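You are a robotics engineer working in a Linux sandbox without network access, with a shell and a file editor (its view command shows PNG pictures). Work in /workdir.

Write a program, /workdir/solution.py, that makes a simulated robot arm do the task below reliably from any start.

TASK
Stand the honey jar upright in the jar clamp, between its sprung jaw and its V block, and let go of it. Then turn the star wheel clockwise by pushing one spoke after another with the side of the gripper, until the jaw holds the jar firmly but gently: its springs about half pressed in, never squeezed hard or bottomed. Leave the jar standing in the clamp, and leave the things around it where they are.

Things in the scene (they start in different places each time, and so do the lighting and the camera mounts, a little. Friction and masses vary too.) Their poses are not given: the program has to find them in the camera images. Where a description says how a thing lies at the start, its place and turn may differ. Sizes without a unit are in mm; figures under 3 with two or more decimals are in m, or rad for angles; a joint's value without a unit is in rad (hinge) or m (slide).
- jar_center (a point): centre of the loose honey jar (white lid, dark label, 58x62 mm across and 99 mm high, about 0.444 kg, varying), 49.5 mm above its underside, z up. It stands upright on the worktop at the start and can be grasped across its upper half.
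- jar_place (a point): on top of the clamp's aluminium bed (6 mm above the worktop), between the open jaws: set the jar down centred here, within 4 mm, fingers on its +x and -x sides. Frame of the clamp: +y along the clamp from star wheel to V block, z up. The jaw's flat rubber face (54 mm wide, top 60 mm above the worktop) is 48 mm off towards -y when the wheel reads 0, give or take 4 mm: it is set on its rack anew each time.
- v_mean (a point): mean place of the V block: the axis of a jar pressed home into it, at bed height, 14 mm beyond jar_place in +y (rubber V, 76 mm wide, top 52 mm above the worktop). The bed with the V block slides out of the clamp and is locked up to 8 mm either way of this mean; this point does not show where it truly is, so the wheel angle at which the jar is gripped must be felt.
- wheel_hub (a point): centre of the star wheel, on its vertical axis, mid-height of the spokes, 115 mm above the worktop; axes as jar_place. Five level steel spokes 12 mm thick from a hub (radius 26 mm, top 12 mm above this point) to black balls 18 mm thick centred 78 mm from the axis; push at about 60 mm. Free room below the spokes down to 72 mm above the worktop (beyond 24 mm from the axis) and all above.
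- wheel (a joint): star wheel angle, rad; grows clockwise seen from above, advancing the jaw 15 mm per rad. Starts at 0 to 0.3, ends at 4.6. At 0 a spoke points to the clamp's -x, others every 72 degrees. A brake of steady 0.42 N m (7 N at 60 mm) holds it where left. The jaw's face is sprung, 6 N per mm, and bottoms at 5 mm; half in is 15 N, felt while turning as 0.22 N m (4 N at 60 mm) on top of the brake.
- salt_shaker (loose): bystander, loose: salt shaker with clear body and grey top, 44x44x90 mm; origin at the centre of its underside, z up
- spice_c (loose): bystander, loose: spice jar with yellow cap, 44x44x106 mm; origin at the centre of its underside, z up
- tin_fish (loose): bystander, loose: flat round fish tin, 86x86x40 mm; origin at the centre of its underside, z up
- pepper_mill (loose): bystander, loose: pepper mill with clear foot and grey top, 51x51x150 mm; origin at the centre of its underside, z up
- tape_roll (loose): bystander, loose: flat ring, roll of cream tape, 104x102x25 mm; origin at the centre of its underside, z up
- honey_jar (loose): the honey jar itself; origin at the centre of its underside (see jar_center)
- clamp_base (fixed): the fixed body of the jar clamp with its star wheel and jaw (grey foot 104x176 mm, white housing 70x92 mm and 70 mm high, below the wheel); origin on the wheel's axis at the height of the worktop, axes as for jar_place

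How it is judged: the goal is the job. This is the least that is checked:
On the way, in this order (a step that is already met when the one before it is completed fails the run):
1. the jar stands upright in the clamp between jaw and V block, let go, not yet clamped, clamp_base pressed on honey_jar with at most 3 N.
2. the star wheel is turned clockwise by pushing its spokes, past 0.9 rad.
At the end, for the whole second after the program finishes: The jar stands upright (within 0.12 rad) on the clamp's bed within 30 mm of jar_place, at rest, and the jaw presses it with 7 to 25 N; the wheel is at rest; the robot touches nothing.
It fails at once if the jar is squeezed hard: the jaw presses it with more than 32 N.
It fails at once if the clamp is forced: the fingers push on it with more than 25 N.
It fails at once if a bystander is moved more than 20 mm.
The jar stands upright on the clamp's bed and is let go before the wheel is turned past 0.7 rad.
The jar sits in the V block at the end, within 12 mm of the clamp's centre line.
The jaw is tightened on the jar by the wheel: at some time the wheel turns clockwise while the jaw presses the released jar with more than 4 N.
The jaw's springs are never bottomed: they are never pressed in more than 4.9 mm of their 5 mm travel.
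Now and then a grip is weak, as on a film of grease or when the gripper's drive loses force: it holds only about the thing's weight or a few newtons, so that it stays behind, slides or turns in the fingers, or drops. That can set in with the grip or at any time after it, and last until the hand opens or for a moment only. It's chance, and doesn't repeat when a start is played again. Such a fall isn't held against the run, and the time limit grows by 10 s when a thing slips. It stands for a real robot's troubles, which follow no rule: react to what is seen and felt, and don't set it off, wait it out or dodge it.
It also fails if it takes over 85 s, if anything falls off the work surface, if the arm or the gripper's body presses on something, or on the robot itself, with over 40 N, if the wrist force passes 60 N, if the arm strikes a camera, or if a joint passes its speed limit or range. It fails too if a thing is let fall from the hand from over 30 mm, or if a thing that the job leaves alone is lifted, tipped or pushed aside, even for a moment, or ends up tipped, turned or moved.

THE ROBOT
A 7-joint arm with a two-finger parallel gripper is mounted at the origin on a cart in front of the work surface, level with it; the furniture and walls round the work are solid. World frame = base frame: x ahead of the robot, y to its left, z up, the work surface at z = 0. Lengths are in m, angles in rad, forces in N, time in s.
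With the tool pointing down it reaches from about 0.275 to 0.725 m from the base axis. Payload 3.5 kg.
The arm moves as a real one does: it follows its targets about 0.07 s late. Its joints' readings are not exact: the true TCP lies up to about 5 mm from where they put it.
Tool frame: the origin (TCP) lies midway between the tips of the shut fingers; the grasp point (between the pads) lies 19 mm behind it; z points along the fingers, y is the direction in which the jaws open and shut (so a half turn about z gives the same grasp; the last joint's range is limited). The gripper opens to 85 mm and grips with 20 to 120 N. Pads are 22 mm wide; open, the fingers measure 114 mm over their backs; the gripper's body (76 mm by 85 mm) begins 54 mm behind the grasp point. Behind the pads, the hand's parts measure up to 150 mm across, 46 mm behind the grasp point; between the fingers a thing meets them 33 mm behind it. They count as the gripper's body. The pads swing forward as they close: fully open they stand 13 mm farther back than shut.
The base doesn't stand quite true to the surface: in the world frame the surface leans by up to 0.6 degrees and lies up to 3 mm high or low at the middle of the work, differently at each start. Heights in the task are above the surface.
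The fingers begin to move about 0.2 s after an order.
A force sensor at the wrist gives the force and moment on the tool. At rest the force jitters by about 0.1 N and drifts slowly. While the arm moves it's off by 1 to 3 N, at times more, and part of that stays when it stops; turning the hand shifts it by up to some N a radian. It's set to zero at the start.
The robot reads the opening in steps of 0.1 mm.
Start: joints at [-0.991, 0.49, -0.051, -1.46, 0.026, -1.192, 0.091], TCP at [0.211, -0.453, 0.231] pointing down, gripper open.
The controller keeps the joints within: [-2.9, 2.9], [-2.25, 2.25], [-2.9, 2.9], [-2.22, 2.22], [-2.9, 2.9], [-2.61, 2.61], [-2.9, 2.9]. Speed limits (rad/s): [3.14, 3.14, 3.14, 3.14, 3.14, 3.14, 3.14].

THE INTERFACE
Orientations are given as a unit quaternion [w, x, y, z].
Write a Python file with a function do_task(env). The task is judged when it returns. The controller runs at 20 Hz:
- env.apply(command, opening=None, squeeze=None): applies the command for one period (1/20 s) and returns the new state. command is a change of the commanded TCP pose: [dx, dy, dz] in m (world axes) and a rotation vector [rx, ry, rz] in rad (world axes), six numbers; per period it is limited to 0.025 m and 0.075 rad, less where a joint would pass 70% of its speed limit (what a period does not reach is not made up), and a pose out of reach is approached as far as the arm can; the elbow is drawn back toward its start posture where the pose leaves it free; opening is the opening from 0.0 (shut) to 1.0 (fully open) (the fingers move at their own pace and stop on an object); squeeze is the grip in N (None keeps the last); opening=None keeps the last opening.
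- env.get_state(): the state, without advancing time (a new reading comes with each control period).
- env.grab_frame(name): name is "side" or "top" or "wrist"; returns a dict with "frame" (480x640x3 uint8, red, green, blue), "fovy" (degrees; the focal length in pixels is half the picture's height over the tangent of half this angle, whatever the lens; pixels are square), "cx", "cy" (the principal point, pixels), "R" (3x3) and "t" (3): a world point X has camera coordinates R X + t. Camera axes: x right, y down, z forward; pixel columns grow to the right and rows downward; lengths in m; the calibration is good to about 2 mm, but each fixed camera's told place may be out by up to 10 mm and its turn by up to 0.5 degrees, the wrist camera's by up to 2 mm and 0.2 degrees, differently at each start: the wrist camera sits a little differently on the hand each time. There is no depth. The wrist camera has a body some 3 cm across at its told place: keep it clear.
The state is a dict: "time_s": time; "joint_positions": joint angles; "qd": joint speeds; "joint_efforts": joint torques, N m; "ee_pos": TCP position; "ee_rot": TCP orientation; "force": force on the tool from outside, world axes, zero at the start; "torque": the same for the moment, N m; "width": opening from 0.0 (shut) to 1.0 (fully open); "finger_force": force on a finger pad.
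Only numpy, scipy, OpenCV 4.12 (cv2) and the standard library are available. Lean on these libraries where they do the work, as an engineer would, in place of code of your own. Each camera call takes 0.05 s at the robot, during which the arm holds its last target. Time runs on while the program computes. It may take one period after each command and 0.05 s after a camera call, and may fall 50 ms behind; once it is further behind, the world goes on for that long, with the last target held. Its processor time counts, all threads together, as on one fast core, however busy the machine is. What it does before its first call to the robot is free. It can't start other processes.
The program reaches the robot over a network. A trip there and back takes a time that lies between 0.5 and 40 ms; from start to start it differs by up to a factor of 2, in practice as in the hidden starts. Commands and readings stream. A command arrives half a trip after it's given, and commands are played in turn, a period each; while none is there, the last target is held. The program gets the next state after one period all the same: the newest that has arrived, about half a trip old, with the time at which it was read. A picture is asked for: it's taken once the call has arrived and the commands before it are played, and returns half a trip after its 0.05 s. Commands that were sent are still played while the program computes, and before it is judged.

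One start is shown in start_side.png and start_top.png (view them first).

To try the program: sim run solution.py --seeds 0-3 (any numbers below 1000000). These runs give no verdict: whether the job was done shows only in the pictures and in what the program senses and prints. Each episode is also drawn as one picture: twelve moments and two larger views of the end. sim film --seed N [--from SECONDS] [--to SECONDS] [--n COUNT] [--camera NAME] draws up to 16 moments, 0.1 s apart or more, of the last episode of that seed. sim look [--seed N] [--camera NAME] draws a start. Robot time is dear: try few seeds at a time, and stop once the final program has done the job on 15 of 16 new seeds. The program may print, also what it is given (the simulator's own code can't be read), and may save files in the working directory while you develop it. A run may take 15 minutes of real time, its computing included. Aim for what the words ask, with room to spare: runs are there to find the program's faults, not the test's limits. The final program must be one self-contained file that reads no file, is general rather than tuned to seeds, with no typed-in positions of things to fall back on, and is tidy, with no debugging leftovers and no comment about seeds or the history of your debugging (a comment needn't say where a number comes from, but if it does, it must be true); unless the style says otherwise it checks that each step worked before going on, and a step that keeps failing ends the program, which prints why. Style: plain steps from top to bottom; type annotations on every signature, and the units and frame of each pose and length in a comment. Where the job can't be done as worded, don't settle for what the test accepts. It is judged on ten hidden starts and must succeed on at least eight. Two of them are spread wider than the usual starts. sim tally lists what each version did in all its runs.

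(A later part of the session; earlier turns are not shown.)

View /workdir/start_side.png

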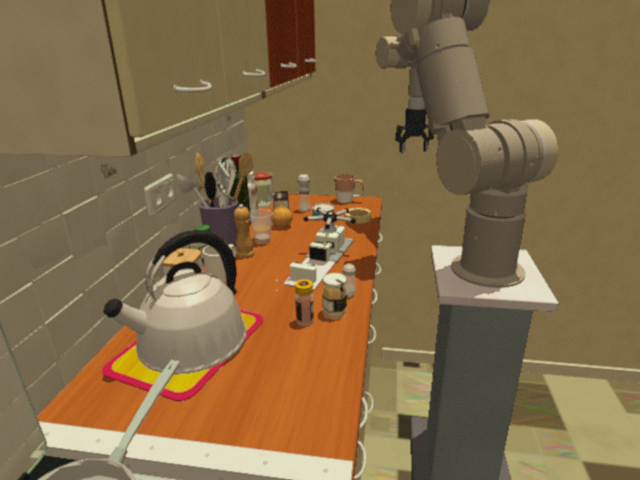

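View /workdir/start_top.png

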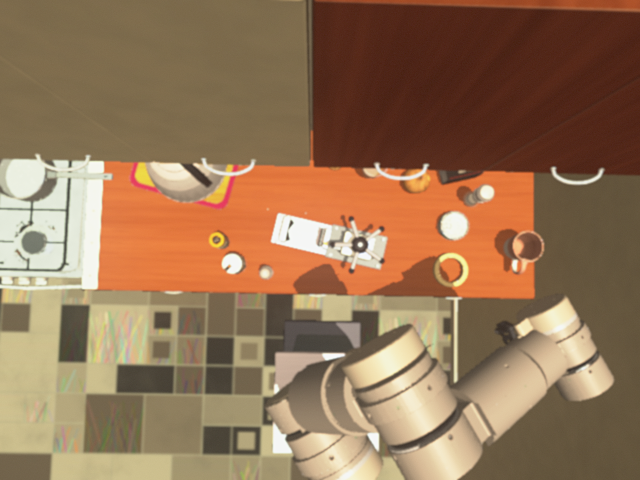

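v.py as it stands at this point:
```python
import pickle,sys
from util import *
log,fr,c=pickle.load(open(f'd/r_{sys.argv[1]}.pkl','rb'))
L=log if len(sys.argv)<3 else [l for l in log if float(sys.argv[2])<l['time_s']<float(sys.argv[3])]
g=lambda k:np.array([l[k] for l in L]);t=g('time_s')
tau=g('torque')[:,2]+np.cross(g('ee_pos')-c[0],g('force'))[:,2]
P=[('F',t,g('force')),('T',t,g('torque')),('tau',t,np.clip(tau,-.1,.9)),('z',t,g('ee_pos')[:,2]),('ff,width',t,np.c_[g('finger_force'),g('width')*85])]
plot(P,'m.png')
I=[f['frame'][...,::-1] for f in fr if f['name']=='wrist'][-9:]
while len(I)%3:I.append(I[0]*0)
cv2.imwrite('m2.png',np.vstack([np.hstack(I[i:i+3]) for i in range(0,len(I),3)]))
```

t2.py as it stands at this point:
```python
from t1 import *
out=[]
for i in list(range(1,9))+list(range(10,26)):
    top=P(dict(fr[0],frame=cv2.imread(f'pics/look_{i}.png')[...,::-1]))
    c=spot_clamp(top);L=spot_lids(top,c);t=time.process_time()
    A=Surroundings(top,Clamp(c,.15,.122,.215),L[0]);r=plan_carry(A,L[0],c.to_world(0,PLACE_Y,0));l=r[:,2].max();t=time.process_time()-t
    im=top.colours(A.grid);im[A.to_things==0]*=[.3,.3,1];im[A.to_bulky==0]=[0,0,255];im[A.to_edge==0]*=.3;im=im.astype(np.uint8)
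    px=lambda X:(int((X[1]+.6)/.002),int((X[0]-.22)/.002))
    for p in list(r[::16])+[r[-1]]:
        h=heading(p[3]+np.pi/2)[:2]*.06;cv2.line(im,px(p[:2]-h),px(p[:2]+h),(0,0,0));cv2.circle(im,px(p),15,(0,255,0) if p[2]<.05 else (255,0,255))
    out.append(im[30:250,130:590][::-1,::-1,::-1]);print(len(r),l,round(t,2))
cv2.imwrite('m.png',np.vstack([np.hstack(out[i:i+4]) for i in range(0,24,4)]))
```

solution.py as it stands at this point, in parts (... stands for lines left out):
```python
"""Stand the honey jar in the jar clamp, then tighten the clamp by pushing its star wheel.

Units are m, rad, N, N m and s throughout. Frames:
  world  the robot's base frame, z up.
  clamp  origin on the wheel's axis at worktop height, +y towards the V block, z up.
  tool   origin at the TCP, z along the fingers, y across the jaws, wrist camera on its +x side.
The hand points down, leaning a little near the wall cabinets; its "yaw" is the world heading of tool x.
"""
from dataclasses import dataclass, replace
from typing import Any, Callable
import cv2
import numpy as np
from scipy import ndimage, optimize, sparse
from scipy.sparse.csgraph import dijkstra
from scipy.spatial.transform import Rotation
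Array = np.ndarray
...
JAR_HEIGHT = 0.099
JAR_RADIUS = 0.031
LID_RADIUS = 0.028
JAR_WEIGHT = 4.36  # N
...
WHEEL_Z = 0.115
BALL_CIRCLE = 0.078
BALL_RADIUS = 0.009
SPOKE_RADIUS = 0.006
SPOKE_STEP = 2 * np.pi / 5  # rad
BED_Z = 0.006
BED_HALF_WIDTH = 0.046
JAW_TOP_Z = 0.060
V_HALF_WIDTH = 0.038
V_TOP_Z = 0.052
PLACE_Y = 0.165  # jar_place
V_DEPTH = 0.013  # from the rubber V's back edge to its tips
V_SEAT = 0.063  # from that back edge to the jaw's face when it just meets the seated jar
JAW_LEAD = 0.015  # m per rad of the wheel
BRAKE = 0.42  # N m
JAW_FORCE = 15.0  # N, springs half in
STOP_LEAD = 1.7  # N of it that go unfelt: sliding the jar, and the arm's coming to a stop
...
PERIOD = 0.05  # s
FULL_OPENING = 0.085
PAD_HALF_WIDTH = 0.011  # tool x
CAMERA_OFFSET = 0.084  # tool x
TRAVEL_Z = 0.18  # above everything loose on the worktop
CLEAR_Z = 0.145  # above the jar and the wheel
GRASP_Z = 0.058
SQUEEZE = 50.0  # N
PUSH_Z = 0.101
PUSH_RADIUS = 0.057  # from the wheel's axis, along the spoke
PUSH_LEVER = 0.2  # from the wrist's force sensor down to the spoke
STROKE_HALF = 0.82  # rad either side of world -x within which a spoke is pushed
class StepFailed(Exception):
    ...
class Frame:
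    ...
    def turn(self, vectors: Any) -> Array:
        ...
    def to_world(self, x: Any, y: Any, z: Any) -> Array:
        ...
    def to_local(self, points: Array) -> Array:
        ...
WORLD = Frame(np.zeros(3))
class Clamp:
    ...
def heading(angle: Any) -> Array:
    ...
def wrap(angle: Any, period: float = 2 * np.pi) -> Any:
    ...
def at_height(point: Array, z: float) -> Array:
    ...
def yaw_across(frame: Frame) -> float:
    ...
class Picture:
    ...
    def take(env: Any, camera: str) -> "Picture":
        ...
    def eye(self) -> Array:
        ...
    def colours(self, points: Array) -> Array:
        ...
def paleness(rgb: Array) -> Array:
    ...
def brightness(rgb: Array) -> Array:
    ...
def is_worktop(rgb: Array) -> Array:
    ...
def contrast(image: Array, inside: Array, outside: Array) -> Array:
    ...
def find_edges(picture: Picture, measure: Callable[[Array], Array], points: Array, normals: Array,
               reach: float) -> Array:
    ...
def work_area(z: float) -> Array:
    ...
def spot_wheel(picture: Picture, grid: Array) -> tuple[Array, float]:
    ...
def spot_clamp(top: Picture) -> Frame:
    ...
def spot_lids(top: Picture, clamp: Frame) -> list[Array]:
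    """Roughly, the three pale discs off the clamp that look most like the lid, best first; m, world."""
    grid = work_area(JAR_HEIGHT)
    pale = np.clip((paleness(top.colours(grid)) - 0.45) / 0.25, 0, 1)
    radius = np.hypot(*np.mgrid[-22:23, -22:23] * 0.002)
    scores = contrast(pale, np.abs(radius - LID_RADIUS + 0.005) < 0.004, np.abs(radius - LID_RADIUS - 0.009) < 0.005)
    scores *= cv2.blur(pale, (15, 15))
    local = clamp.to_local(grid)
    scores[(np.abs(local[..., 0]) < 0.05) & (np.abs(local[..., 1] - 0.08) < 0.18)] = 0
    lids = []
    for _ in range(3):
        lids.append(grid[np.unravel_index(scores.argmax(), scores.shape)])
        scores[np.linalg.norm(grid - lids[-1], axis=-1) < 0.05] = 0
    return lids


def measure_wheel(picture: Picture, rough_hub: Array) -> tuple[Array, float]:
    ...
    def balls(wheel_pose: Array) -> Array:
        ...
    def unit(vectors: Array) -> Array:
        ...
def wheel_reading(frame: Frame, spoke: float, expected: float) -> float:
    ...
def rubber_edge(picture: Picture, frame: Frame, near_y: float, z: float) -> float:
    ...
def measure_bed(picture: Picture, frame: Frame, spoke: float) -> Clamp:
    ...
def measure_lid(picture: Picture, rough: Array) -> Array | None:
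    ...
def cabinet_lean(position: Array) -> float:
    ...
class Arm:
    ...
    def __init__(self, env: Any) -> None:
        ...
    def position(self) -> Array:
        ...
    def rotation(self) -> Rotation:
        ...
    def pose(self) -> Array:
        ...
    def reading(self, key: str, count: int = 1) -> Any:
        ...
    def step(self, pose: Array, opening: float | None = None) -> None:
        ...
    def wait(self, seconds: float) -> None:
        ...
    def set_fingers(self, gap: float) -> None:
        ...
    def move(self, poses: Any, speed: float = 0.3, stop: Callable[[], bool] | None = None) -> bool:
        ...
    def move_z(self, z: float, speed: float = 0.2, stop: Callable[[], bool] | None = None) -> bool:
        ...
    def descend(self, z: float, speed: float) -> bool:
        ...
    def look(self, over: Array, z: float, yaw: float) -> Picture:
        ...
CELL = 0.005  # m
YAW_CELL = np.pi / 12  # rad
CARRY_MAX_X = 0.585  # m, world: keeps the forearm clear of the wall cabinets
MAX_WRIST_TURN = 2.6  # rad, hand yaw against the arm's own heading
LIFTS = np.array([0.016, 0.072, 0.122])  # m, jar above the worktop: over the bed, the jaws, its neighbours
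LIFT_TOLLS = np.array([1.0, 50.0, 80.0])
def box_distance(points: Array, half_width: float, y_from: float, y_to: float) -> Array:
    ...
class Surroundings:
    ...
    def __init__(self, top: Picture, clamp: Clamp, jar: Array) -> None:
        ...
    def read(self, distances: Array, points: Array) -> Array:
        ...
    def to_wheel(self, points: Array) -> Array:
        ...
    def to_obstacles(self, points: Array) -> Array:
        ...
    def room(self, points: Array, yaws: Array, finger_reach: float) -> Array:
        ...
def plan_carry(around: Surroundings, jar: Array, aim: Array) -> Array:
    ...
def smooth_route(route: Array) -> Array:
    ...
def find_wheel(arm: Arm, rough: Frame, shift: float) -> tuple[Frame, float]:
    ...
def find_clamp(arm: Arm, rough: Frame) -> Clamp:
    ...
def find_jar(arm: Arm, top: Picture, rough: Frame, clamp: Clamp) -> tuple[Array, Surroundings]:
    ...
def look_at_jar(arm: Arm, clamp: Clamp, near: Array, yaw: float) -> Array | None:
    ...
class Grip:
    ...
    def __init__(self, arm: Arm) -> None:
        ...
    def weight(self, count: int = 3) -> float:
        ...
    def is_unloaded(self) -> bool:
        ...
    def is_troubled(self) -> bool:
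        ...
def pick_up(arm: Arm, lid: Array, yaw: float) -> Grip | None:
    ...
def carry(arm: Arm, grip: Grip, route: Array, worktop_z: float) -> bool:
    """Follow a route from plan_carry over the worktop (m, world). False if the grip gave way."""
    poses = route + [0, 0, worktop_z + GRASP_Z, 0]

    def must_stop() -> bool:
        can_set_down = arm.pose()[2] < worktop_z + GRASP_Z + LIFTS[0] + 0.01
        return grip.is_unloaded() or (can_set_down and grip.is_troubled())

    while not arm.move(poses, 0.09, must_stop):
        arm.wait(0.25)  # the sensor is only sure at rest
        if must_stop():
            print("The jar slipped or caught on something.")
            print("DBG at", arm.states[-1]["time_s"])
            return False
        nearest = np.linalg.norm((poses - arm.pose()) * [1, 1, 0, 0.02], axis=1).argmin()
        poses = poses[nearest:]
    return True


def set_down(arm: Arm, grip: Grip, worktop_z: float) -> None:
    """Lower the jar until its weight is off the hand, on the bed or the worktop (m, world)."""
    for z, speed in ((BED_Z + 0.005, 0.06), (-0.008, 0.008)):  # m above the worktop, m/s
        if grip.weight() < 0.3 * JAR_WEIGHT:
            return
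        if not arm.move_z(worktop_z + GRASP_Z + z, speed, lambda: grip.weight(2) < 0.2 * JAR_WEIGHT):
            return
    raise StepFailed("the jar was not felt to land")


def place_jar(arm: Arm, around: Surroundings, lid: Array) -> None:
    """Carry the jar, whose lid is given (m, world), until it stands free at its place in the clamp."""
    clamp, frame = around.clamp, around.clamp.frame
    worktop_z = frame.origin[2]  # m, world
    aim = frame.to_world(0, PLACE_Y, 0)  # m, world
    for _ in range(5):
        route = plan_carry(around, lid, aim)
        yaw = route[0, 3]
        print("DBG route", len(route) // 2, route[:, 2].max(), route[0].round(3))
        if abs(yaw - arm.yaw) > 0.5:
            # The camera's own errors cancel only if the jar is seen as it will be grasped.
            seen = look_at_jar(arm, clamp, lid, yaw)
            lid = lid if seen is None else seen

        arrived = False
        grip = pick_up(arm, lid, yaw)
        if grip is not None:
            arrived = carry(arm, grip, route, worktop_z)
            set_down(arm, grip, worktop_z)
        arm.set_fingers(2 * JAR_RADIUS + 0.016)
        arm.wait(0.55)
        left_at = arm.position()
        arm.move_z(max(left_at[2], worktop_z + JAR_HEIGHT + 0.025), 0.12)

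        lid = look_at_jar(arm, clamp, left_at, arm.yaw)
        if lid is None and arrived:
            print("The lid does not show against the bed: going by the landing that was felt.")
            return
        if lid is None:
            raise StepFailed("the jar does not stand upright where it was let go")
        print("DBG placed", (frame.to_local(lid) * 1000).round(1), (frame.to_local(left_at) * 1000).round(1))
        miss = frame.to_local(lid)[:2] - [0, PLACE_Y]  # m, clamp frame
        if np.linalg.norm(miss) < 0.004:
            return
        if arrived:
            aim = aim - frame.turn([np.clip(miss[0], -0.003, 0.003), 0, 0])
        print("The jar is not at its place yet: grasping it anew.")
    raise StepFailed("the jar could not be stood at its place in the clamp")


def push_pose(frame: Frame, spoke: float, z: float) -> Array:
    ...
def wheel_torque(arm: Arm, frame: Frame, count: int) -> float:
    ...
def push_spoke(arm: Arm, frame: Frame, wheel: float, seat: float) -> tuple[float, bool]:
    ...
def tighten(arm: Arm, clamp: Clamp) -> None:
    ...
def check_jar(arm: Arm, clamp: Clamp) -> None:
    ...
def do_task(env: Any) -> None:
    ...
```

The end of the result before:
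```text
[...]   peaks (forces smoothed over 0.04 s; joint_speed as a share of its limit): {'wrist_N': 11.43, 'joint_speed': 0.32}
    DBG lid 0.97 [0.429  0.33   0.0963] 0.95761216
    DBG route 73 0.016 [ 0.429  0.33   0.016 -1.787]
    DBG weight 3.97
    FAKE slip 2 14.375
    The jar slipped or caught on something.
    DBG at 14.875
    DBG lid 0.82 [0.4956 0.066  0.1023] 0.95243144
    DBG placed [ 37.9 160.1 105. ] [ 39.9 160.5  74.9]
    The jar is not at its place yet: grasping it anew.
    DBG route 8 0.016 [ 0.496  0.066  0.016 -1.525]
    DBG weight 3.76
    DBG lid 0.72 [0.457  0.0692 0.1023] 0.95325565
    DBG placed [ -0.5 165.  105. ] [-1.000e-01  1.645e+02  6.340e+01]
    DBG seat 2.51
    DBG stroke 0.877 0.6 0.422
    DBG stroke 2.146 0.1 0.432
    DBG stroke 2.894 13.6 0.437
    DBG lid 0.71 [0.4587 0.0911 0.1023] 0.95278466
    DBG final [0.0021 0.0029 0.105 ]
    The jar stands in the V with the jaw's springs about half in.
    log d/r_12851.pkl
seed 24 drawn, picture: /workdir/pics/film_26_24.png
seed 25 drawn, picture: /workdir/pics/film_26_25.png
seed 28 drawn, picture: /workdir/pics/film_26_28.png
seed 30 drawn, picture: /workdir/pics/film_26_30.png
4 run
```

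```bash
cd /workdir; python3 v.py 54090 13 43; sim film --seed 25 --from 14.6 --to 26 --n 16 --camera wrist | tee f.txt; cp $(awk '{print $2}' f.txt) m2.png
```

View /workdir/m.png

View /workdir/m2.png

```text
picture: /workdir/pics/part_2_25.png
```

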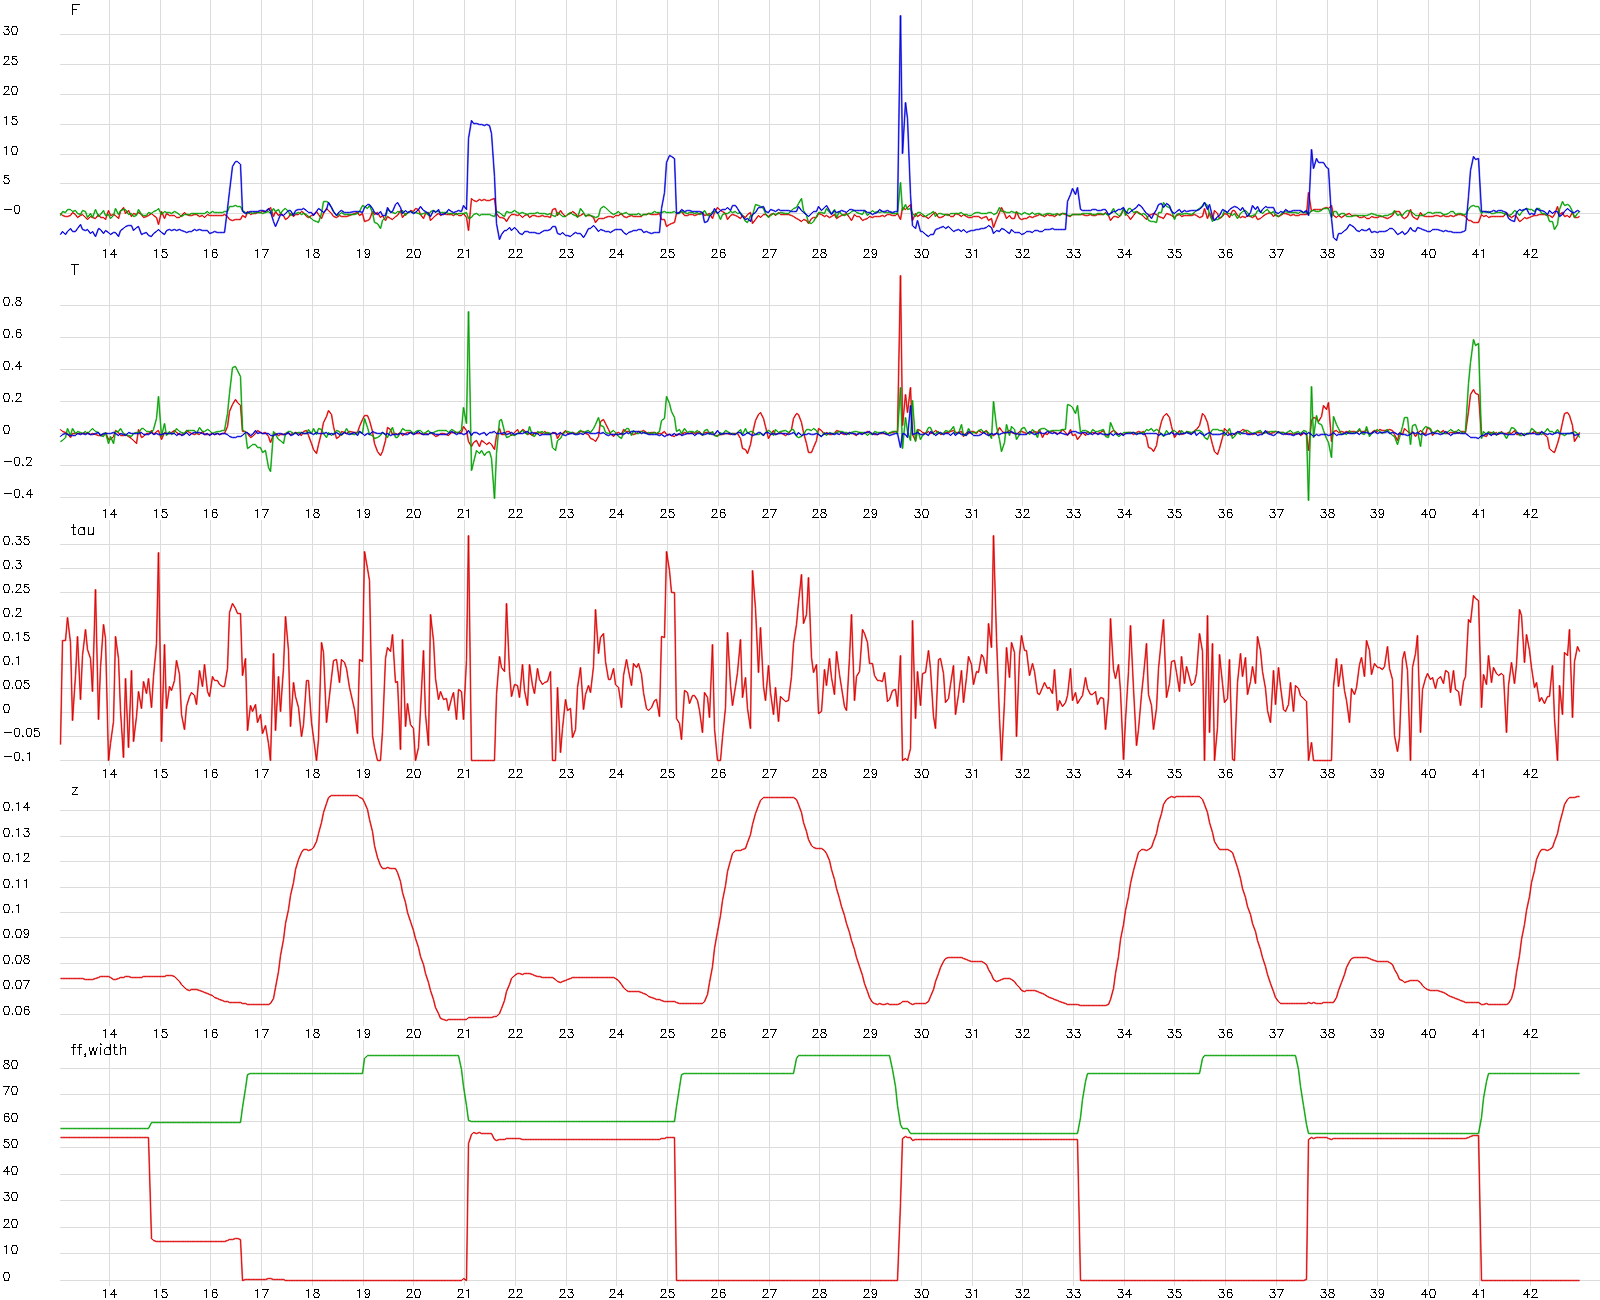

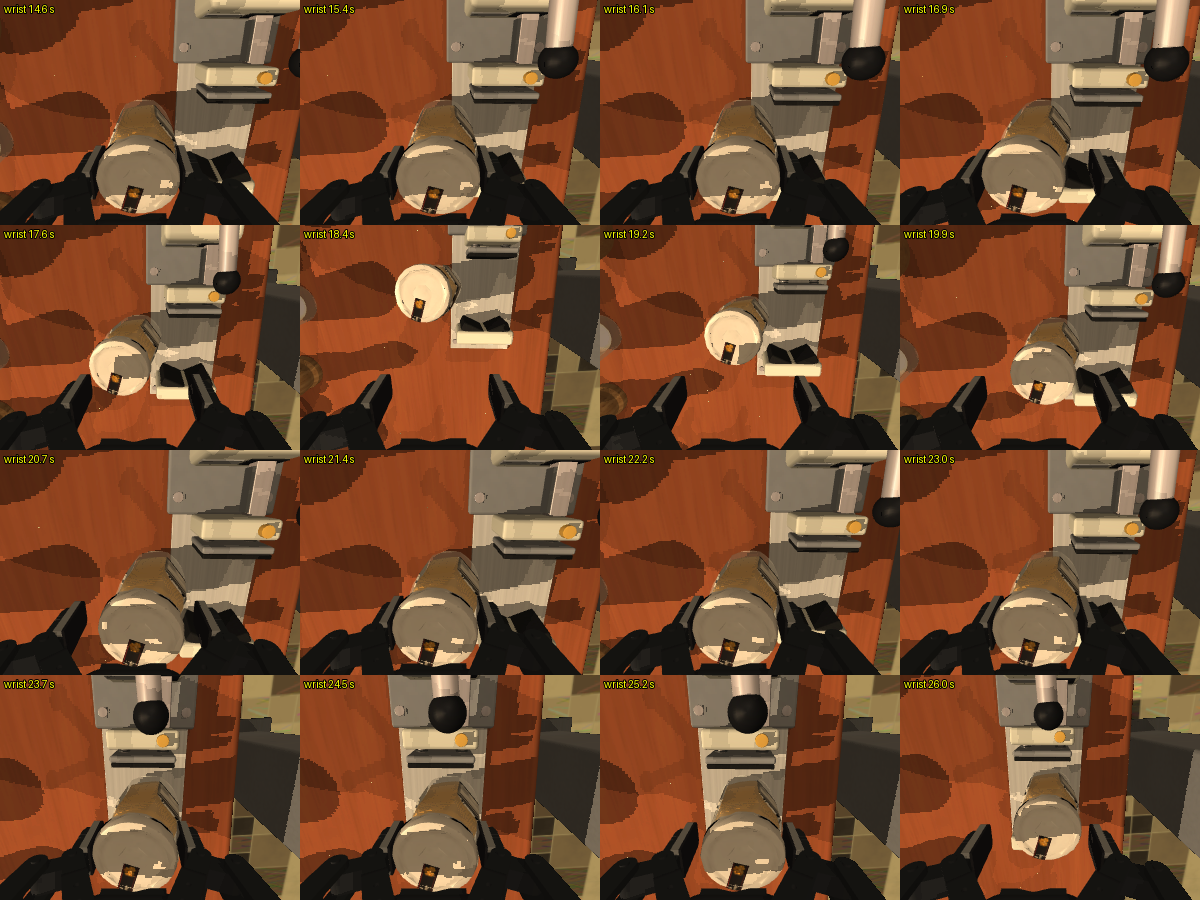

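```bash
cd /workdir; python3 - <<'E'
s=open('solution.py').read()
def rep(a,b):
    global s
    assert s.count(a)==1,a
    s=s.replace(a,b)
rep('''        if arrived:
            aim = aim''','''        if arrived and np.linalg.norm(route[0, :2] - aim[:2]) < 0.01:
            # A miss that outlasts a re-placement comes from the camera sitting askew of the fingers.
            aim = aim''')
a=s.index("    while not arm.move(poses");b=s.index("def set_down")
s=s[:a]+'''    for _ in range(5):
        if arm.move(poses, 0.09, must_stop):
            return True
        arm.wait(0.25)  # the sensor is only sure at rest
        if must_stop():
            break
        nearest = np.linalg.norm((poses - arm.pose()) * [1, 1, 0, 0.02], axis=1).argmin()
        poses = poses[nearest:]
    print("The jar slipped or caught on something.")
    return False


'''+s[b:]
rep("    lids = []\n","    scores[grid[..., 0] > CARRY_MAX_X + 0.015] = 0\n    lids = []\n")
rep("the three pale discs off the clamp that","the three pale discs in reach and off the clamp that")
rep("Units are m, rad, N, N m and s throughout.","The top camera finds things roughly and the wrist camera exactly. The landing of the jar, a slipping\ngrip and the jaw's force are felt with the wrist's force sensor.\n\nUnits are m, rad, N, N m and s throughout.")
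s=''.join(l for l in s.splitlines(True) if 'DBG' not in l)
open('solution.py','w').write(s)
E
cat solution.py; awk 'length>120' solution.py; python3 t2.py | tr '\n' ';'
```

```text
"""Stand the honey jar in the jar clamp, then tighten the clamp by pushing its star wheel.

The top camera finds things roughly and the wrist camera exactly. The landing of the jar, a slipping
grip and the jaw's force are felt with the wrist's force sensor.

Units are m, rad, N, N m and s throughout. Frames:
  world  the robot's base frame, z up.
  clamp  origin on the wheel's axis at worktop height, +y towards the V block, z up.
  tool   origin at the TCP, z along the fingers, y across the jaws, wrist camera on its +x side.
The hand points down, leaning a little near the wall cabinets; its "yaw" is the world heading of tool x.
"""
from dataclasses import dataclass, replace
from typing import Any, Callable

import cv2
import numpy as np
from scipy import ndimage, optimize, sparse
from scipy.sparse.csgraph import dijkstra
from scipy.spatial.transform import Rotation

Array = np.ndarray

# The jar (m, unless noted).
JAR_HEIGHT = 0.099
JAR_RADIUS = 0.031
LID_RADIUS = 0.028
JAR_WEIGHT = 4.36  # N

# The clamp (m, clamp frame, unless noted).
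WHEEL_Z = 0.115
BALL_CIRCLE = 0.078
BALL_RADIUS = 0.009
SPOKE_RADIUS = 0.006
SPOKE_STEP = 2 * np.pi / 5  # rad
BED_Z = 0.006
BED_HALF_WIDTH = 0.046
JAW_TOP_Z = 0.060
V_HALF_WIDTH = 0.038
V_TOP_Z = 0.052
PLACE_Y = 0.165  # jar_place
V_DEPTH = 0.013  # from the rubber V's back edge to its tips
V_SEAT = 0.063  # from that back edge to the jaw's face when it just meets the seated jar
JAW_LEAD = 0.015  # m per rad of the wheel
BRAKE = 0.42  # N m
JAW_FORCE = 15.0  # N, springs half in
STOP_LEAD = 1.7  # N of it that go unfelt: sliding the jar, and the arm's coming to a stop

# The hand (m, unless noted; heights are the TCP's above the worktop).
PERIOD = 0.05  # s
FULL_OPENING = 0.085
PAD_HALF_WIDTH = 0.011  # tool x
CAMERA_OFFSET = 0.084  # tool x
TRAVEL_Z = 0.18  # above everything loose on the worktop
CLEAR_Z = 0.145  # above the jar and the wheel
GRASP_Z = 0.058
SQUEEZE = 50.0  # N
PUSH_Z = 0.101
PUSH_RADIUS = 0.057  # from the wheel's axis, along the spoke
PUSH_LEVER = 0.2  # from the wrist's force sensor down to the spoke
STROKE_HALF = 0.82  # rad either side of world -x within which a spoke is pushed


class StepFailed(Exception):
    """A step did not work; the message says why."""


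@dataclass(frozen=True)
class Frame:
    """A level frame."""

    origin: Array  # m, world
    yaw: float = 0.0  # rad, about world z

    def turn(self, vectors: Any) -> Array:
        """Vectors (..., 3) in this frame's axes, in world axes."""
        return np.asarray(vectors) @ Rotation.from_euler("z", self.yaw).as_matrix().T

    def to_world(self, x: Any, y: Any, z: Any) -> Array:
        """World points (..., 3) from coordinates in this frame, which are broadcast; m."""
        return self.origin + self.turn(np.stack(np.broadcast_arrays(x, y, z), axis=-1))

    def to_local(self, points: Array) -> Array:
        """World points (..., 3) in this frame; m."""
        return (points - self.origin) @ Rotation.from_euler("z", self.yaw).as_matrix()


WORLD = Frame(np.zeros(3))


@dataclass(frozen=True)
class Clamp:
    """The clamp as measured before the wheel is touched."""

    frame: Frame
    wheel: float  # rad, clockwise
    jaw_y: float  # m, clamp frame: the jaw's face
    v_back_y: float  # m, clamp frame: back edge of the rubber V


def heading(angle: Any) -> Array:
    """Level unit vectors (..., 3) at the given angles (rad) about z."""
    return np.stack([np.cos(angle), np.sin(angle), np.zeros_like(angle)], axis=-1)


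def wrap(angle: Any, period: float = 2 * np.pi) -> Any:
    """The angle (rad) brought within half a period of zero."""
    return (angle + period / 2) % period - period / 2


def at_height(point: Array, z: float) -> Array:
    """The point with its height replaced; m, world."""
    return np.array([point[0], point[1], z])


def yaw_across(frame: Frame) -> float:
    """Hand yaw (rad, world) with the fingers on the clamp's +x and -x sides, camera to the wheel."""
    return wrap(frame.yaw - np.pi / 2)


# ---------------------------------------------------------------------------------------- seeing


@dataclass(frozen=True)
class Picture:
    """A camera picture; a world point X (m) has camera coordinates R X + t."""

    rgb: Array
    focal: float  # pixels
    centre: Array  # pixels: column, row
    R: Array
    t: Array

    @staticmethod
    def take(env: Any, camera: str) -> "Picture":
        shot = env.grab_frame(camera)
        rgb = np.asarray(shot["frame"], np.float32)
        focal = len(rgb) / 2 / np.tan(np.radians(shot["fovy"]) / 2)
        return Picture(rgb, focal, np.array([shot["cx"], shot["cy"]]), np.array(shot["R"]), np.array(shot["t"]))

    def eye(self) -> Array:
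        """The camera's position; m, world."""
        return -self.R.T @ self.t

    def colours(self, points: Array) -> Array:
        """The colours seen at a (rows, columns, 3) array of points; m, world."""
        seen = points @ self.R.T + self.t
        pixels = (seen[..., :2] / seen[..., 2:] * self.focal + self.centre).astype(np.float32)
        return cv2.remap(self.rgb, pixels, None, cv2.INTER_LINEAR, borderMode=cv2.BORDER_REPLICATE)


def paleness(rgb: Array) -> Array:
    """1 for white and grey, about 0.3 for the worktop, in light and in shade alike."""
    return 1 - cv2.cvtColor(rgb, cv2.COLOR_RGB2HSV)[..., 1]


def brightness(rgb: Array) -> Array:
    """Logarithmic, and capped so that only the rims of black things are strong edges."""
    return np.log(np.clip(rgb.max(axis=-1), 20, 150))


def is_worktop(rgb: Array) -> Array:
    """Where the colour is the worktop's orange."""
    hue, saturation, _ = cv2.split(cv2.cvtColor(rgb, cv2.COLOR_RGB2HSV))
    return (hue > 8) & (hue < 30) & (saturation > 0.48)


def contrast(image: Array, inside: Array, outside: Array) -> Array:
    """At each pixel, by how much the image's mean under one mask exceeds that under the other."""
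    return np.maximum(cv2.filter2D(image, -1, inside / inside.sum() - outside / outside.sum()), 0)


def find_edges(picture: Picture, measure: Callable[[Array], Array], points: Array, normals: Array,
               reach: float) -> Array:
    """Move each point along its normal, by up to reach, to where measure rises most; m, world."""
    offsets = np.arange(-reach, reach, 0.0001)
    lines = points[:, None] + offsets[:, None] * np.broadcast_to(normals, points.shape)[:, None]
    rise = ndimage.gaussian_filter1d(measure(picture.colours(lines)), 5, axis=1, order=1, mode="nearest")
    return lines[np.arange(len(points)), rise.argmax(axis=1)]


def work_area(z: float) -> Array:
    """A 2 mm grid of points at height z over the worktop within the arm's reach; m, world."""
    return WORLD.to_world(np.arange(0.22, 0.76, 0.002)[:, None], np.arange(-0.6, 0.6, 0.002), z)


def spot_wheel(picture: Picture, grid: Array) -> tuple[Array, float]:
    """Roughly, on a 2 mm grid at spoke height: the hub (m, world) and a spoke's heading (rad, world)."""
    rgb = picture.colours(grid)
    value = rgb.max(axis=-1) + 1
    dark = (1 - value / cv2.morphologyEx(value, cv2.MORPH_CLOSE, np.ones((31, 31)))) * ~is_worktop(rgb)
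    x, y = np.mgrid[-49:50, -49:50] * 0.002
    radius = np.hypot(x, y)
    hub_contrast = contrast(dark, np.abs(radius - 0.016) < 0.007, np.abs(radius - 0.034) < 0.005)
    matches = []
    for spoke in np.arange(0, SPOKE_STEP, SPOKE_STEP / 18):
        to_ball = np.abs(radius * np.exp(1j * wrap(np.arctan2(y, x) - spoke, SPOKE_STEP)) - BALL_CIRCLE)
        ball_contrast = contrast(dark, to_ball < BALL_RADIUS, np.abs(to_ball - 0.015) < 0.004)
        _, score, _, (column, row) = cv2.minMaxLoc(np.sqrt(hub_contrast * ball_contrast))
        matches.append((score, row, column, spoke))
    score, row, column, spoke = max(matches)
    if score < 0.15:
        raise StepFailed("the star wheel is not to be seen")
    return grid[row, column], spoke


def spot_clamp(top: Picture) -> Frame:
    """The clamp's frame, roughly: the wheel, and the direction in which the bed leaves it."""
    origin = at_height(spot_wheel(top, work_area(WHEEL_Z))[0], 0.0)
    x, y = np.linspace(-0.07, 0.07, 29)[:, None], np.linspace(0.10, 0.23, 20)  # m, clamp frame
    sign = np.where(np.abs(x) < BED_HALF_WIDTH, 1, -1)
    frames = [Frame(origin, yaw) for yaw in np.arange(-np.pi, np.pi, 0.02)]
    return max(frames, key=lambda f: np.sum(sign * ~is_worktop(top.colours(f.to_world(x, y, BED_Z)))))


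def spot_lids(top: Picture, clamp: Frame) -> list[Array]:
    """Roughly, the three pale discs in reach and off the clamp that look most like the lid, best first; m, world."""
    grid = work_area(JAR_HEIGHT)
    pale = np.clip((paleness(top.colours(grid)) - 0.45) / 0.25, 0, 1)
    radius = np.hypot(*np.mgrid[-22:23, -22:23] * 0.002)
    scores = contrast(pale, np.abs(radius - LID_RADIUS + 0.005) < 0.004, np.abs(radius - LID_RADIUS - 0.009) < 0.005)
    scores *= cv2.blur(pale, (15, 15))
    local = clamp.to_local(grid)
    scores[(np.abs(local[..., 0]) < 0.05) & (np.abs(local[..., 1] - 0.08) < 0.18)] = 0
    scores[grid[..., 0] > CARRY_MAX_X + 0.015] = 0
    lids = []
    for _ in range(3):
        lids.append(grid[np.unravel_index(scores.argmax(), scores.shape)])
        scores[np.linalg.norm(grid - lids[-1], axis=-1) < 0.05] = 0
    return lids


def measure_wheel(picture: Picture, rough_hub: Array) -> tuple[Array, float]:
    """Fit the five balls' outlines: the hub (m, world) and a spoke's heading (rad, world)."""
    span = np.arange(-0.13, 0.13, 0.002)
    hub, spoke = spot_wheel(picture, Frame(rough_hub).to_world(span[:, None], span, 0.0))
    pose = np.append(hub, spoke)
    ball_angles = np.repeat(SPOKE_STEP * np.arange(5), 25)
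    outer_side = np.tile(np.linspace(-2.1, 2.1, 25), 5)  # rad about each ball, clear of its spoke

    def balls(wheel_pose: Array) -> Array:
        return wheel_pose[:3] + BALL_CIRCLE * heading(wheel_pose[3] + ball_angles)

    def unit(vectors: Array) -> Array:
        return vectors / np.linalg.norm(vectors, axis=1, keepdims=True)

    for reach in (0.007, 0.003, 0.002):
        sight = unit(balls(pose) - picture.eye())
        normals = unit(np.cross(sight, np.cross(heading(pose[3] + ball_angles + outer_side), sight)))
        rims = find_edges(picture, brightness, balls(pose) + BALL_RADIUS * normals, normals, reach)
        rays = unit(rims - picture.eye())
        fit = optimize.least_squares(
            lambda p: 1000 * (np.linalg.norm(np.cross(balls(p) - picture.eye(), rays), axis=1) - BALL_RADIUS),
            pose, loss="soft_l1", f_scale=0.3)  # residuals in mm
        pose = fit.x
    if np.mean(np.abs(fit.fun) < 1) < 0.6:
        raise StepFailed("the star wheel's balls are not where they should be")
    return pose[:3], pose[3]


def wheel_reading(frame: Frame, spoke: float, expected: float) -> float:
    """The wheel angle (rad, clockwise) nearest the expected one, from a spoke's world heading (rad)."""
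    return expected + wrap(frame.yaw + np.pi - spoke - expected, SPOKE_STEP)


def rubber_edge(picture: Picture, frame: Frame, near_y: float, z: float) -> float:
    """The y at which the top of a black rubber part ends; m, clamp frame."""
    x = np.concatenate([np.linspace(-0.021, -0.008, 8), np.linspace(0.008, 0.021, 8)])
    edge = find_edges(picture, brightness, frame.to_world(x, near_y, z), frame.turn([0, 1, 0]), 0.016)
    low, middle, high = np.percentile(frame.to_local(edge)[:, 1], [25, 50, 75])
    if high - low > 0.002:
        raise StepFailed("the clamp's rubber faces are not to be seen")
    return middle


def measure_bed(picture: Picture, frame: Frame, spoke: float) -> Clamp:
    """The clamp, from a frame centred on its wheel and a spoke's heading (rad, world)."""
    y = np.linspace(0.14, 0.185, 15)  # m, clamp frame
    sides = [find_edges(picture, paleness, frame.to_world(side * BED_HALF_WIDTH, y, BED_Z),
                        frame.turn([-side, 0, 0]), 0.016) for side in (-1, 1)]
    left, right = (np.median(frame.to_local(side)[:, 0]) for side in sides)
    if abs(right - left - 2 * BED_HALF_WIDTH) > 0.006:
        raise StepFailed("the clamp's bed is not to be seen")
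    frame = replace(frame, yaw=frame.yaw - (left + right) / 2 / y.mean())
    wheel = wheel_reading(frame, spoke, 0.15)
    jaw_y = rubber_edge(picture, frame, PLACE_Y - 0.048 + JAW_LEAD * wheel, JAW_TOP_Z)
    v_back_y = rubber_edge(picture, frame, PLACE_Y + 0.014 + V_SEAT - JAR_RADIUS, V_TOP_Z)
    return Clamp(frame, wheel, jaw_y, v_back_y)


def measure_lid(picture: Picture, rough: Array) -> Array | None:
    """The centre of the upright jar's lid near a rough one of the right height, if there; m, world."""
    span = np.arange(-0.075, 0.075, 0.0005)
    grid = Frame(rough).to_world(span[:, None], span, 0.0)
    rgb = cv2.GaussianBlur(picture.colours(grid), (0, 0), 1.5)
    layers = np.dstack([3 * paleness(rgb), np.log(rgb.max(axis=-1) + 10)])
    along_x, along_y = np.gradient(layers, axis=(0, 1))
    # Edge directions as doubled angles, so that the rim counts whichever side of it is lighter.
    edges = np.sum((along_x + 1j * along_y) ** 2, axis=-1)
    edges /= np.abs(edges) + 0.02 ** 2
    x, y = np.mgrid[-70:71, -70:71] * 0.0005
    rim = (np.abs(np.hypot(x, y) - LID_RADIUS) < 0.0008) * np.exp(2j * np.arctan2(y, x))
    rim /= np.abs(rim).sum()
    scores = cv2.filter2D(edges.real, -1, rim.real) + cv2.filter2D(edges.imag, -1, rim.imag)
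    disc = np.hypot(x, y) < LID_RADIUS - 0.002
    pale_share = cv2.filter2D((paleness(rgb) > 0.6).astype(np.float32), -1, disc / disc.sum())
    scores[(pale_share < 0.85) | (np.linalg.norm(grid - rough, axis=-1) > 0.045)] = 0
    _, score, _, (column, row) = cv2.minMaxLoc(scores)
    return grid[row, column] if score > 0.4 else None


# ---------------------------------------------------------------------------------------- moving


def cabinet_lean(position: Array) -> float:
    """The hand's lean (rad) that keeps the wrist clear of the wall cabinets at a TCP position (m, world).

    The wrist's housing lies across the arm, 0.361 m behind the TCP, and juts out 0.145 m to the left.
    """
    x, y, z = position
    housing_x = x + max(-0.145 * y, 0.04 * y) / np.hypot(x, y)
    allowed_x = np.interp(z, [0.078, 0.10, 0.145, 0.20], [0.61, 0.575, 0.543, 0.513])
    return np.arcsin(max(housing_x - allowed_x, 0) / 0.361)


class Arm:
    """The arm with its hand pointing down. A pose is [x, y, z, yaw] of the TCP; m and rad, world."""

    def __init__(self, env: Any) -> None:
        self.env = env
        self.states = [env.get_state()]
        self.target_position, self.target_rotation = self.position(), self.rotation()
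        self.yaw = self.target_rotation.as_euler("xyz")[2]

    def position(self) -> Array:
        """Measured TCP position; m, world."""
        return np.array(self.states[-1]["ee_pos"])

    def rotation(self) -> Rotation:
        """Measured TCP orientation, world."""
        return Rotation.from_quat(np.roll(self.states[-1]["ee_rot"], -1))
< truncated lines 341-495 >
...hape)
    links = [(nodes[1:], nodes[:-1], 1.0), (nodes[:, 1:], nodes[:, :-1], 1.0), (nodes[..., 1:], nodes[..., :-1], 4.0),
             (nodes[1:, 1:], nodes[:-1, :-1], 1.41), (nodes[1:, :-1], nodes[:-1, 1:], 1.41)]
    tails, heads = (np.concatenate([link[end].ravel() for link in links]) for end in (0, 1))
    costs = np.concatenate([length * (toll.flat[a] + toll.flat[b]).ravel() / 2 for a, b, length in links])
    graph = sparse.csr_matrix((costs, (tails, heads)), (toll.size, toll.size))
    totals, onward = dijkstra(graph, False, nodes[-xs[0], -ys[0], -turns[0]], return_predecessors=True)

    # The yaw of the grasp must also leave room for the open fingers.
    starts = nodes[jar_cell[0] - xs[0], jar_cell[1] - ys[0]]
    grasp_room = np.minimum(around.room(jar[None], yaws, 0.068)[0, 0], 0.012)
    node, route = starts[np.argmin(totals[starts] - 30000 * grasp_room)], []
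    while node >= 0:
        i, j, k = np.unravel_index(node, toll.shape)
        route.append([*points[i, j, :2], lifts[i, j, k], yaws[k]])
        node = onward[node]
    return smooth_route(np.array([[*jar[:2], *route[0][2:]], *route[1:-1], place]))


def smooth_route(route: Array) -> Array:
    """Round a route's corners, and let it rise once and sink once, vertically; rows as in plan_carry."""
    smooth = route.copy()
    smooth[1:-1] = ndimage.gaussian_filter1d(route, 1.5, axis=0, mode="nearest")[1:-1]
    lifts = ndimage.maximum_filter1d(route[:, 2], 7)
    lifts = np.minimum(np.maximum.accumulate(lifts), np.maximum.accumulate(lifts[::-1])[::-1])
    legs = np.stack([smooth[:-1], smooth[1:]], axis=1)
    legs[..., 2] = np.maximum(lifts[:-1], lifts[1:])[:, None]
    return legs.reshape(-1, 4)


# ----------------------------------------------------------------------------------------- steps


def find_wheel(arm: Arm, rough: Frame, shift: float) -> tuple[Frame, float]:
    """The clamp's frame centred on the wheel as the wrist sees it, and a spoke's heading (rad, world).

    shift moves the viewpoint along the clamp (m).
    """
    picture = arm.look(rough.to_world(0, shift - 0.07, 0), TRAVEL_Z, yaw_across(rough))
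    hub, spoke = measure_wheel(picture, rough.to_world(0, 0, WHEEL_Z))
    return Frame(hub - [0, 0, WHEEL_Z], rough.yaw), spoke


def find_clamp(arm: Arm, rough: Frame) -> Clamp:
    """Measure the wheel and then the bed with the wrist camera, from another spot if need be."""
    for shift in (0.0, 0.012, -0.012):  # m, along the clamp
        try:
            frame, spoke = find_wheel(arm, rough, shift)
            picture = arm.look(frame.to_world(0, 0.10 + shift, 0), frame.origin[2] + CLEAR_Z, yaw_across(frame))
            return measure_bed(picture, frame, spoke)
        except StepFailed as failure:
            print(f"Looking again: {failure}.")
    raise StepFailed("the clamp could not be measured")


def find_jar(arm: Arm, top: Picture, rough: Frame, clamp: Clamp) -> tuple[Array, Surroundings]:
    """The centre of the jar's lid (m, world), and the things round it."""
    yaw = yaw_across(WORLD)
    for candidate in spot_lids(top, rough):
        arm.move_z(TRAVEL_Z)
        lid = measure_lid(arm.look(candidate + 0.025 * heading(yaw), TRAVEL_Z, yaw),
                          at_height(candidate, clamp.frame.origin[2] + JAR_HEIGHT))
        if lid is not None:
            # Both cameras have now seen the hub and the lid, which shows how far the top one is out.
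            error = at_height(lid - candidate + clamp.frame.origin - rough.origin, 0.0) / 2
            return lid, Surroundings(replace(top, t=top.t - top.R @ error), clamp, lid)
    raise StepFailed("no upright honey jar is to be seen")


def look_at_jar(arm: Arm, clamp: Clamp, near: Array, yaw: float) -> Array | None:
    """The lid's centre, if the jar is seen upright near a point (m, world); yaw is the hand's (rad, world)."""
    worktop_z = clamp.frame.origin[2]
    on_bed = box_distance(clamp.frame.to_local(near), BED_HALF_WIDTH, 0, clamp.v_back_y) == 0
    for offset in (0.025, 0.0):  # m, camera beside the jar's axis
        picture = arm.look(near + offset * heading(yaw), worktop_z + CLEAR_Z, yaw)
        lid = measure_lid(picture, at_height(near, worktop_z + JAR_HEIGHT + BED_Z * on_bed))
        if lid is not None:
            return lid
    return None


class Grip:
    """What is felt of the jar in the hand. Make it while the hand is still empty."""

    def __init__(self, arm: Arm) -> None:
        self.arm = arm
        self.empty_force, self.empty_torque = arm.reading("force", 4), arm.reading("torque", 4)
        self.least_weight = 0.4 * JAR_WEIGHT  # N

    def weight(self, count: int = 3) -> float:
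        """The load (N) that hangs on the hand."""
        return (self.empty_force - self.arm.reading("force", count))[2]

    def is_unloaded(self) -> bool:
        return self.weight() < self.least_weight

    def is_troubled(self) -> bool:
        """Whether the jar drags on something or the fingers are losing force."""
        return (np.linalg.norm(self.arm.reading("torque", 2) - self.empty_torque) > 0.45
                or self.arm.reading("finger_force", 2) < 0.6 * SQUEEZE)


def pick_up(arm: Arm, lid: Array, yaw: float) -> Grip | None:
    """Grasp the jar at its lid (m and rad, world) and lift it to the lowest of the LIFTS, if it will come."""
    grasp_z = lid[2] - JAR_HEIGHT + GRASP_Z  # m, world
    arm.set_fingers(FULL_OPENING)
    arm.move([*lid[:2], lid[2] + 0.02, yaw])
    if not arm.descend(grasp_z, 0.07):
        print("The fingers met something on the way down to the jar.")
        return None
    arm.wait(0.1)
    arm.set_fingers(0.0)
    arm.wait(0.2)
    grip = Grip(arm)
    arm.wait(0.45)
    if abs(FULL_OPENING * arm.reading("width") - 2 * LID_RADIUS) > 0.012:
        print("The fingers did not close on the jar.")
        return None
    # End on a downward move: fingers that have only slid up a standing jar then feel no weight.
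    arm.move_z(grasp_z + LIFTS[0] + 0.002, 0.06)
    arm.move_z(grasp_z + LIFTS[0])
    arm.wait(0.2)
    if grip.is_unloaded():
        print("The jar stayed behind.")
        return None
    grip.least_weight = 0.6 * grip.weight(5)
    return grip


def carry(arm: Arm, grip: Grip, route: Array, worktop_z: float) -> bool:
    """Follow a route from plan_carry over the worktop (m, world). False if the grip gave way."""
    poses = route + [0, 0, worktop_z + GRASP_Z, 0]

    def must_stop() -> bool:
        can_set_down = arm.pose()[2] < worktop_z + GRASP_Z + LIFTS[0] + 0.01
        return grip.is_unloaded() or (can_set_down and grip.is_troubled())

    for _ in range(5):
        if arm.move(poses, 0.09, must_stop):
            return True
        arm.wait(0.25)  # the sensor is only sure at rest
        if must_stop():
            break
        nearest = np.linalg.norm((poses - arm.pose()) * [1, 1, 0, 0.02], axis=1).argmin()
        poses = poses[nearest:]
    print("The jar slipped or caught on something.")
    return False


def set_down(arm: Arm, grip: Grip, worktop_z: float) -> None:
    """Lower the jar until its weight is off the hand, on the bed or the worktop (m, world)."""
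    for z, speed in ((BED_Z + 0.005, 0.06), (-0.008, 0.008)):  # m above the worktop, m/s
        if grip.weight() < 0.3 * JAR_WEIGHT:
            return
        if not arm.move_z(worktop_z + GRASP_Z + z, speed, lambda: grip.weight(2) < 0.2 * JAR_WEIGHT):
            return
    raise StepFailed("the jar was not felt to land")


def place_jar(arm: Arm, around: Surroundings, lid: Array) -> None:
    """Carry the jar, whose lid is given (m, world), until it stands free at its place in the clamp."""
    clamp, frame = around.clamp, around.clamp.frame
    worktop_z = frame.origin[2]  # m, world
    aim = frame.to_world(0, PLACE_Y, 0)  # m, world
    for _ in range(5):
        route = plan_carry(around, lid, aim)
        yaw = route[0, 3]
        if abs(yaw - arm.yaw) > 0.5:
            # The camera's own errors cancel only if the jar is seen as it will be grasped.
            seen = look_at_jar(arm, clamp, lid, yaw)
            lid = lid if seen is None else seen

        arrived = False
        grip = pick_up(arm, lid, yaw)
        if grip is not None:
            arrived = carry(arm, grip, route, worktop_z)
            set_down(arm, grip, worktop_z)
        arm.set_fingers(2 * JAR_RADIUS + 0.016)
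        arm.wait(0.55)
        left_at = arm.position()
        arm.move_z(max(left_at[2], worktop_z + JAR_HEIGHT + 0.025), 0.12)

        lid = look_at_jar(arm, clamp, left_at, arm.yaw)
        if lid is None and arrived:
            print("The lid does not show against the bed: going by the landing that was felt.")
            return
        if lid is None:
            raise StepFailed("the jar does not stand upright where it was let go")
        miss = frame.to_local(lid)[:2] - [0, PLACE_Y]  # m, clamp frame
        if np.linalg.norm(miss) < 0.004:
            return
        if arrived and np.linalg.norm(route[0, :2] - aim[:2]) < 0.01:
            # A miss that outlasts a re-placement comes from the camera sitting askew of the fingers.
            aim = aim - frame.turn([np.clip(miss[0], -0.003, 0.003), 0, 0])
        print("The jar is not at its place yet: grasping it anew.")
    raise StepFailed("the jar could not be stood at its place in the clamp")


def push_pose(frame: Frame, spoke: float, z: float) -> Array:
    """The pose (m and rad, world) that lays the side of the shut fingers against a spoke.

    spoke is its angle (rad) clockwise from the clamp's -x, z the TCP's height (m, clamp frame).
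    """
    yaw = yaw_across(frame) - spoke
    offset = PUSH_RADIUS * heading(yaw - np.pi / 2) + (SPOKE_RADIUS + PAD_HALF_WIDTH) * heading(yaw)
    return np.append(frame.origin + at_height(offset, z), wrap(yaw))


def wheel_torque(arm: Arm, frame: Frame, count: int) -> float:
    """The moment (N m) on the hand about the wheel's axis, positive against a clockwise push.

    The level force on the fingers is taken from the wrist's tilting moment, which is steadier than its force.
    """
    tool_x, _, tool_z = arm.rotation().as_matrix().T
    moment, thrust = arm.reading("torque", count), (arm.reading("force", count) @ tool_z) * tool_z
    force = thrust + np.cross(moment + np.cross(PAD_HALF_WIDTH * tool_x, thrust), tool_z) / PUSH_LEVER
    sensor = arm.position() - (PUSH_LEVER + WHEEL_Z - PUSH_Z) * tool_z  # m, world
    return moment[2] + np.cross(sensor - frame.origin, force)[2]


def push_spoke(arm: Arm, frame: Frame, wheel: float, seat: float) -> tuple[float, bool]:
    """Push one spoke along the robot's side of the wheel, stopping early once the jaw is tight.

    wheel is the wheel's angle now, seat about where the jar will meet the V (rad).
    Returns the wheel angle reached and whether the jaw is tight.
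    """
    behind = SPOKE_STEP * np.floor((wheel - frame.yaw + STROKE_HALF) / SPOKE_STEP)  # rad, this spoke's lag
    end = behind + frame.yaw + STROKE_HALF
    angle = wheel - 0.12  # rad: the wheel angle at which the spoke would lie against the fingers
    arm.set_fingers(0.0)
    arm.move(push_pose(frame, angle - behind, CLEAR_Z))
    if not arm.descend(frame.origin[2] + PUSH_Z, 0.06):
        raise StepFailed("the fingers met something on the way down between the spokes")
    arm.wait(0.35)
    zero = wheel_torque(arm, frame, 5)
    speed, brake = 0.22, BRAKE  # rad/s, N m
    felt: list[tuple[float, float]] = []  # rad, N m
    pressing, tight, fault = False, False, None
    while angle < end + 0.22 * pressing and not tight and fault is None:
        wanted = 0.08 if pressing else 0.5 if wheel + 0.05 < angle < seat - 0.35 else 0.2
        speed += 0.2 * (wanted - speed)
        angle += speed * PERIOD
        arm.step(push_pose(frame, angle - behind, PUSH_Z))
        torque = wheel_torque(arm, frame, 3) - zero
        if angle > wheel + 0.08:
            felt.append((angle, torque))
        # The sensor's zero drifts as the hand turns, so the brake is felt anew until the jaw takes hold.
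        just_before = [then for at, then in felt if 0.1 < angle - at < 0.3]
        if len(just_before) > 4 and not pressing:
            brake = np.clip(np.median(just_before), BRAKE - 0.07, BRAKE + 0.07)
        jaw_force = (torque - brake) / JAW_LEAD  # N
        pressing = pressing or (jaw_force > 4 and angle > seat - 0.25)
        tight = jaw_force > JAW_FORCE - STOP_LEAD
        if torque > 2 * BRAKE or (tight and angle < seat - 0.3):
            fault = "the wheel is stuck"
        if torque < BRAKE / 4 and angle > wheel + 0.25:
            fault = "no spoke is felt"
    arm.move(push_pose(frame, angle - 0.1 - behind, PUSH_Z), 0.05)
    arm.move_z(frame.origin[2] + CLEAR_Z)
    if fault is not None:
        raise StepFailed(fault)
    return angle, tight


def tighten(arm: Arm, clamp: Clamp) -> None:
    """Turn the wheel spoke by spoke until the jaw's springs are felt to be half in."""
    frame, wheel, faults = clamp.frame, clamp.wheel, 0
    seat = wheel + (clamp.v_back_y - V_SEAT - clamp.jaw_y) / JAW_LEAD  # rad
    while wheel < seat + 0.8:
        try:
            wheel, tight = push_spoke(arm, frame, wheel, seat)
            if tight:
                return
        except StepFailed as failure:
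            faults += 1
            if faults == 3:
                raise
            print(f"Looking at the wheel again: {failure}.")
            arm.set_fingers(FULL_OPENING)
            frame, spoke = find_wheel(arm, frame, 0.0)
            wheel = wheel_reading(frame, spoke, wheel + 0.4)
    raise StepFailed("the jaw was never felt to close on the jar")


def check_jar(arm: Arm, clamp: Clamp) -> None:
    """Look whether the jar still stands, and in the V."""
    seat = clamp.frame.to_world(0, clamp.v_back_y - V_SEAT + JAR_RADIUS, 0)  # m, world
    lid = look_at_jar(arm, clamp, seat, yaw_across(clamp.frame))
    if lid is None:
        print("The jaw feels tight, but the lid does not show against the clamp.")
    elif np.linalg.norm((lid - seat)[:2]) > 0.01:
        raise StepFailed("the jar is clamped, but does not sit straight in the V")
    else:
        print("The jar stands in the V with the jaw's springs about half in.")


def do_task(env: Any) -> None:
    """Do the whole job, or print why it was given up."""
    arm = Arm(env)
    try:
        top = Picture.take(env, "top")
        rough = spot_clamp(top)
        clamp = find_clamp(arm, rough)
        lid, around = find_jar(arm, top, rough, clamp)
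        place_jar(arm, around, lid)
        tighten(arm, clamp)
        check_jar(arm, clamp)
    except StepFailed as failure:
        print(f"Stopped: {failure}.")
190 0.016 0.16;140 0.016 0.21;182 0.016 0.25;92 0.016 0.17;100 0.016 0.18;110 0.016 0.19;124 0.016 0.14;142 0.016 0.13;180 0.016 0.22;196 0.016 0.18;124 0.016 0.21;162 0.016 0.21;106 0.072 0.17;106 0.016 0.13;180 0.016 0.21;86 0.016 0.19;184 0.016 0.24;236 0.072 0.17;204 0.016 0.22;220 0.016 0.31;184 0.016 0.2;192 0.016 0.2;216 0.016 0.19;132 0.072 0.19;
```

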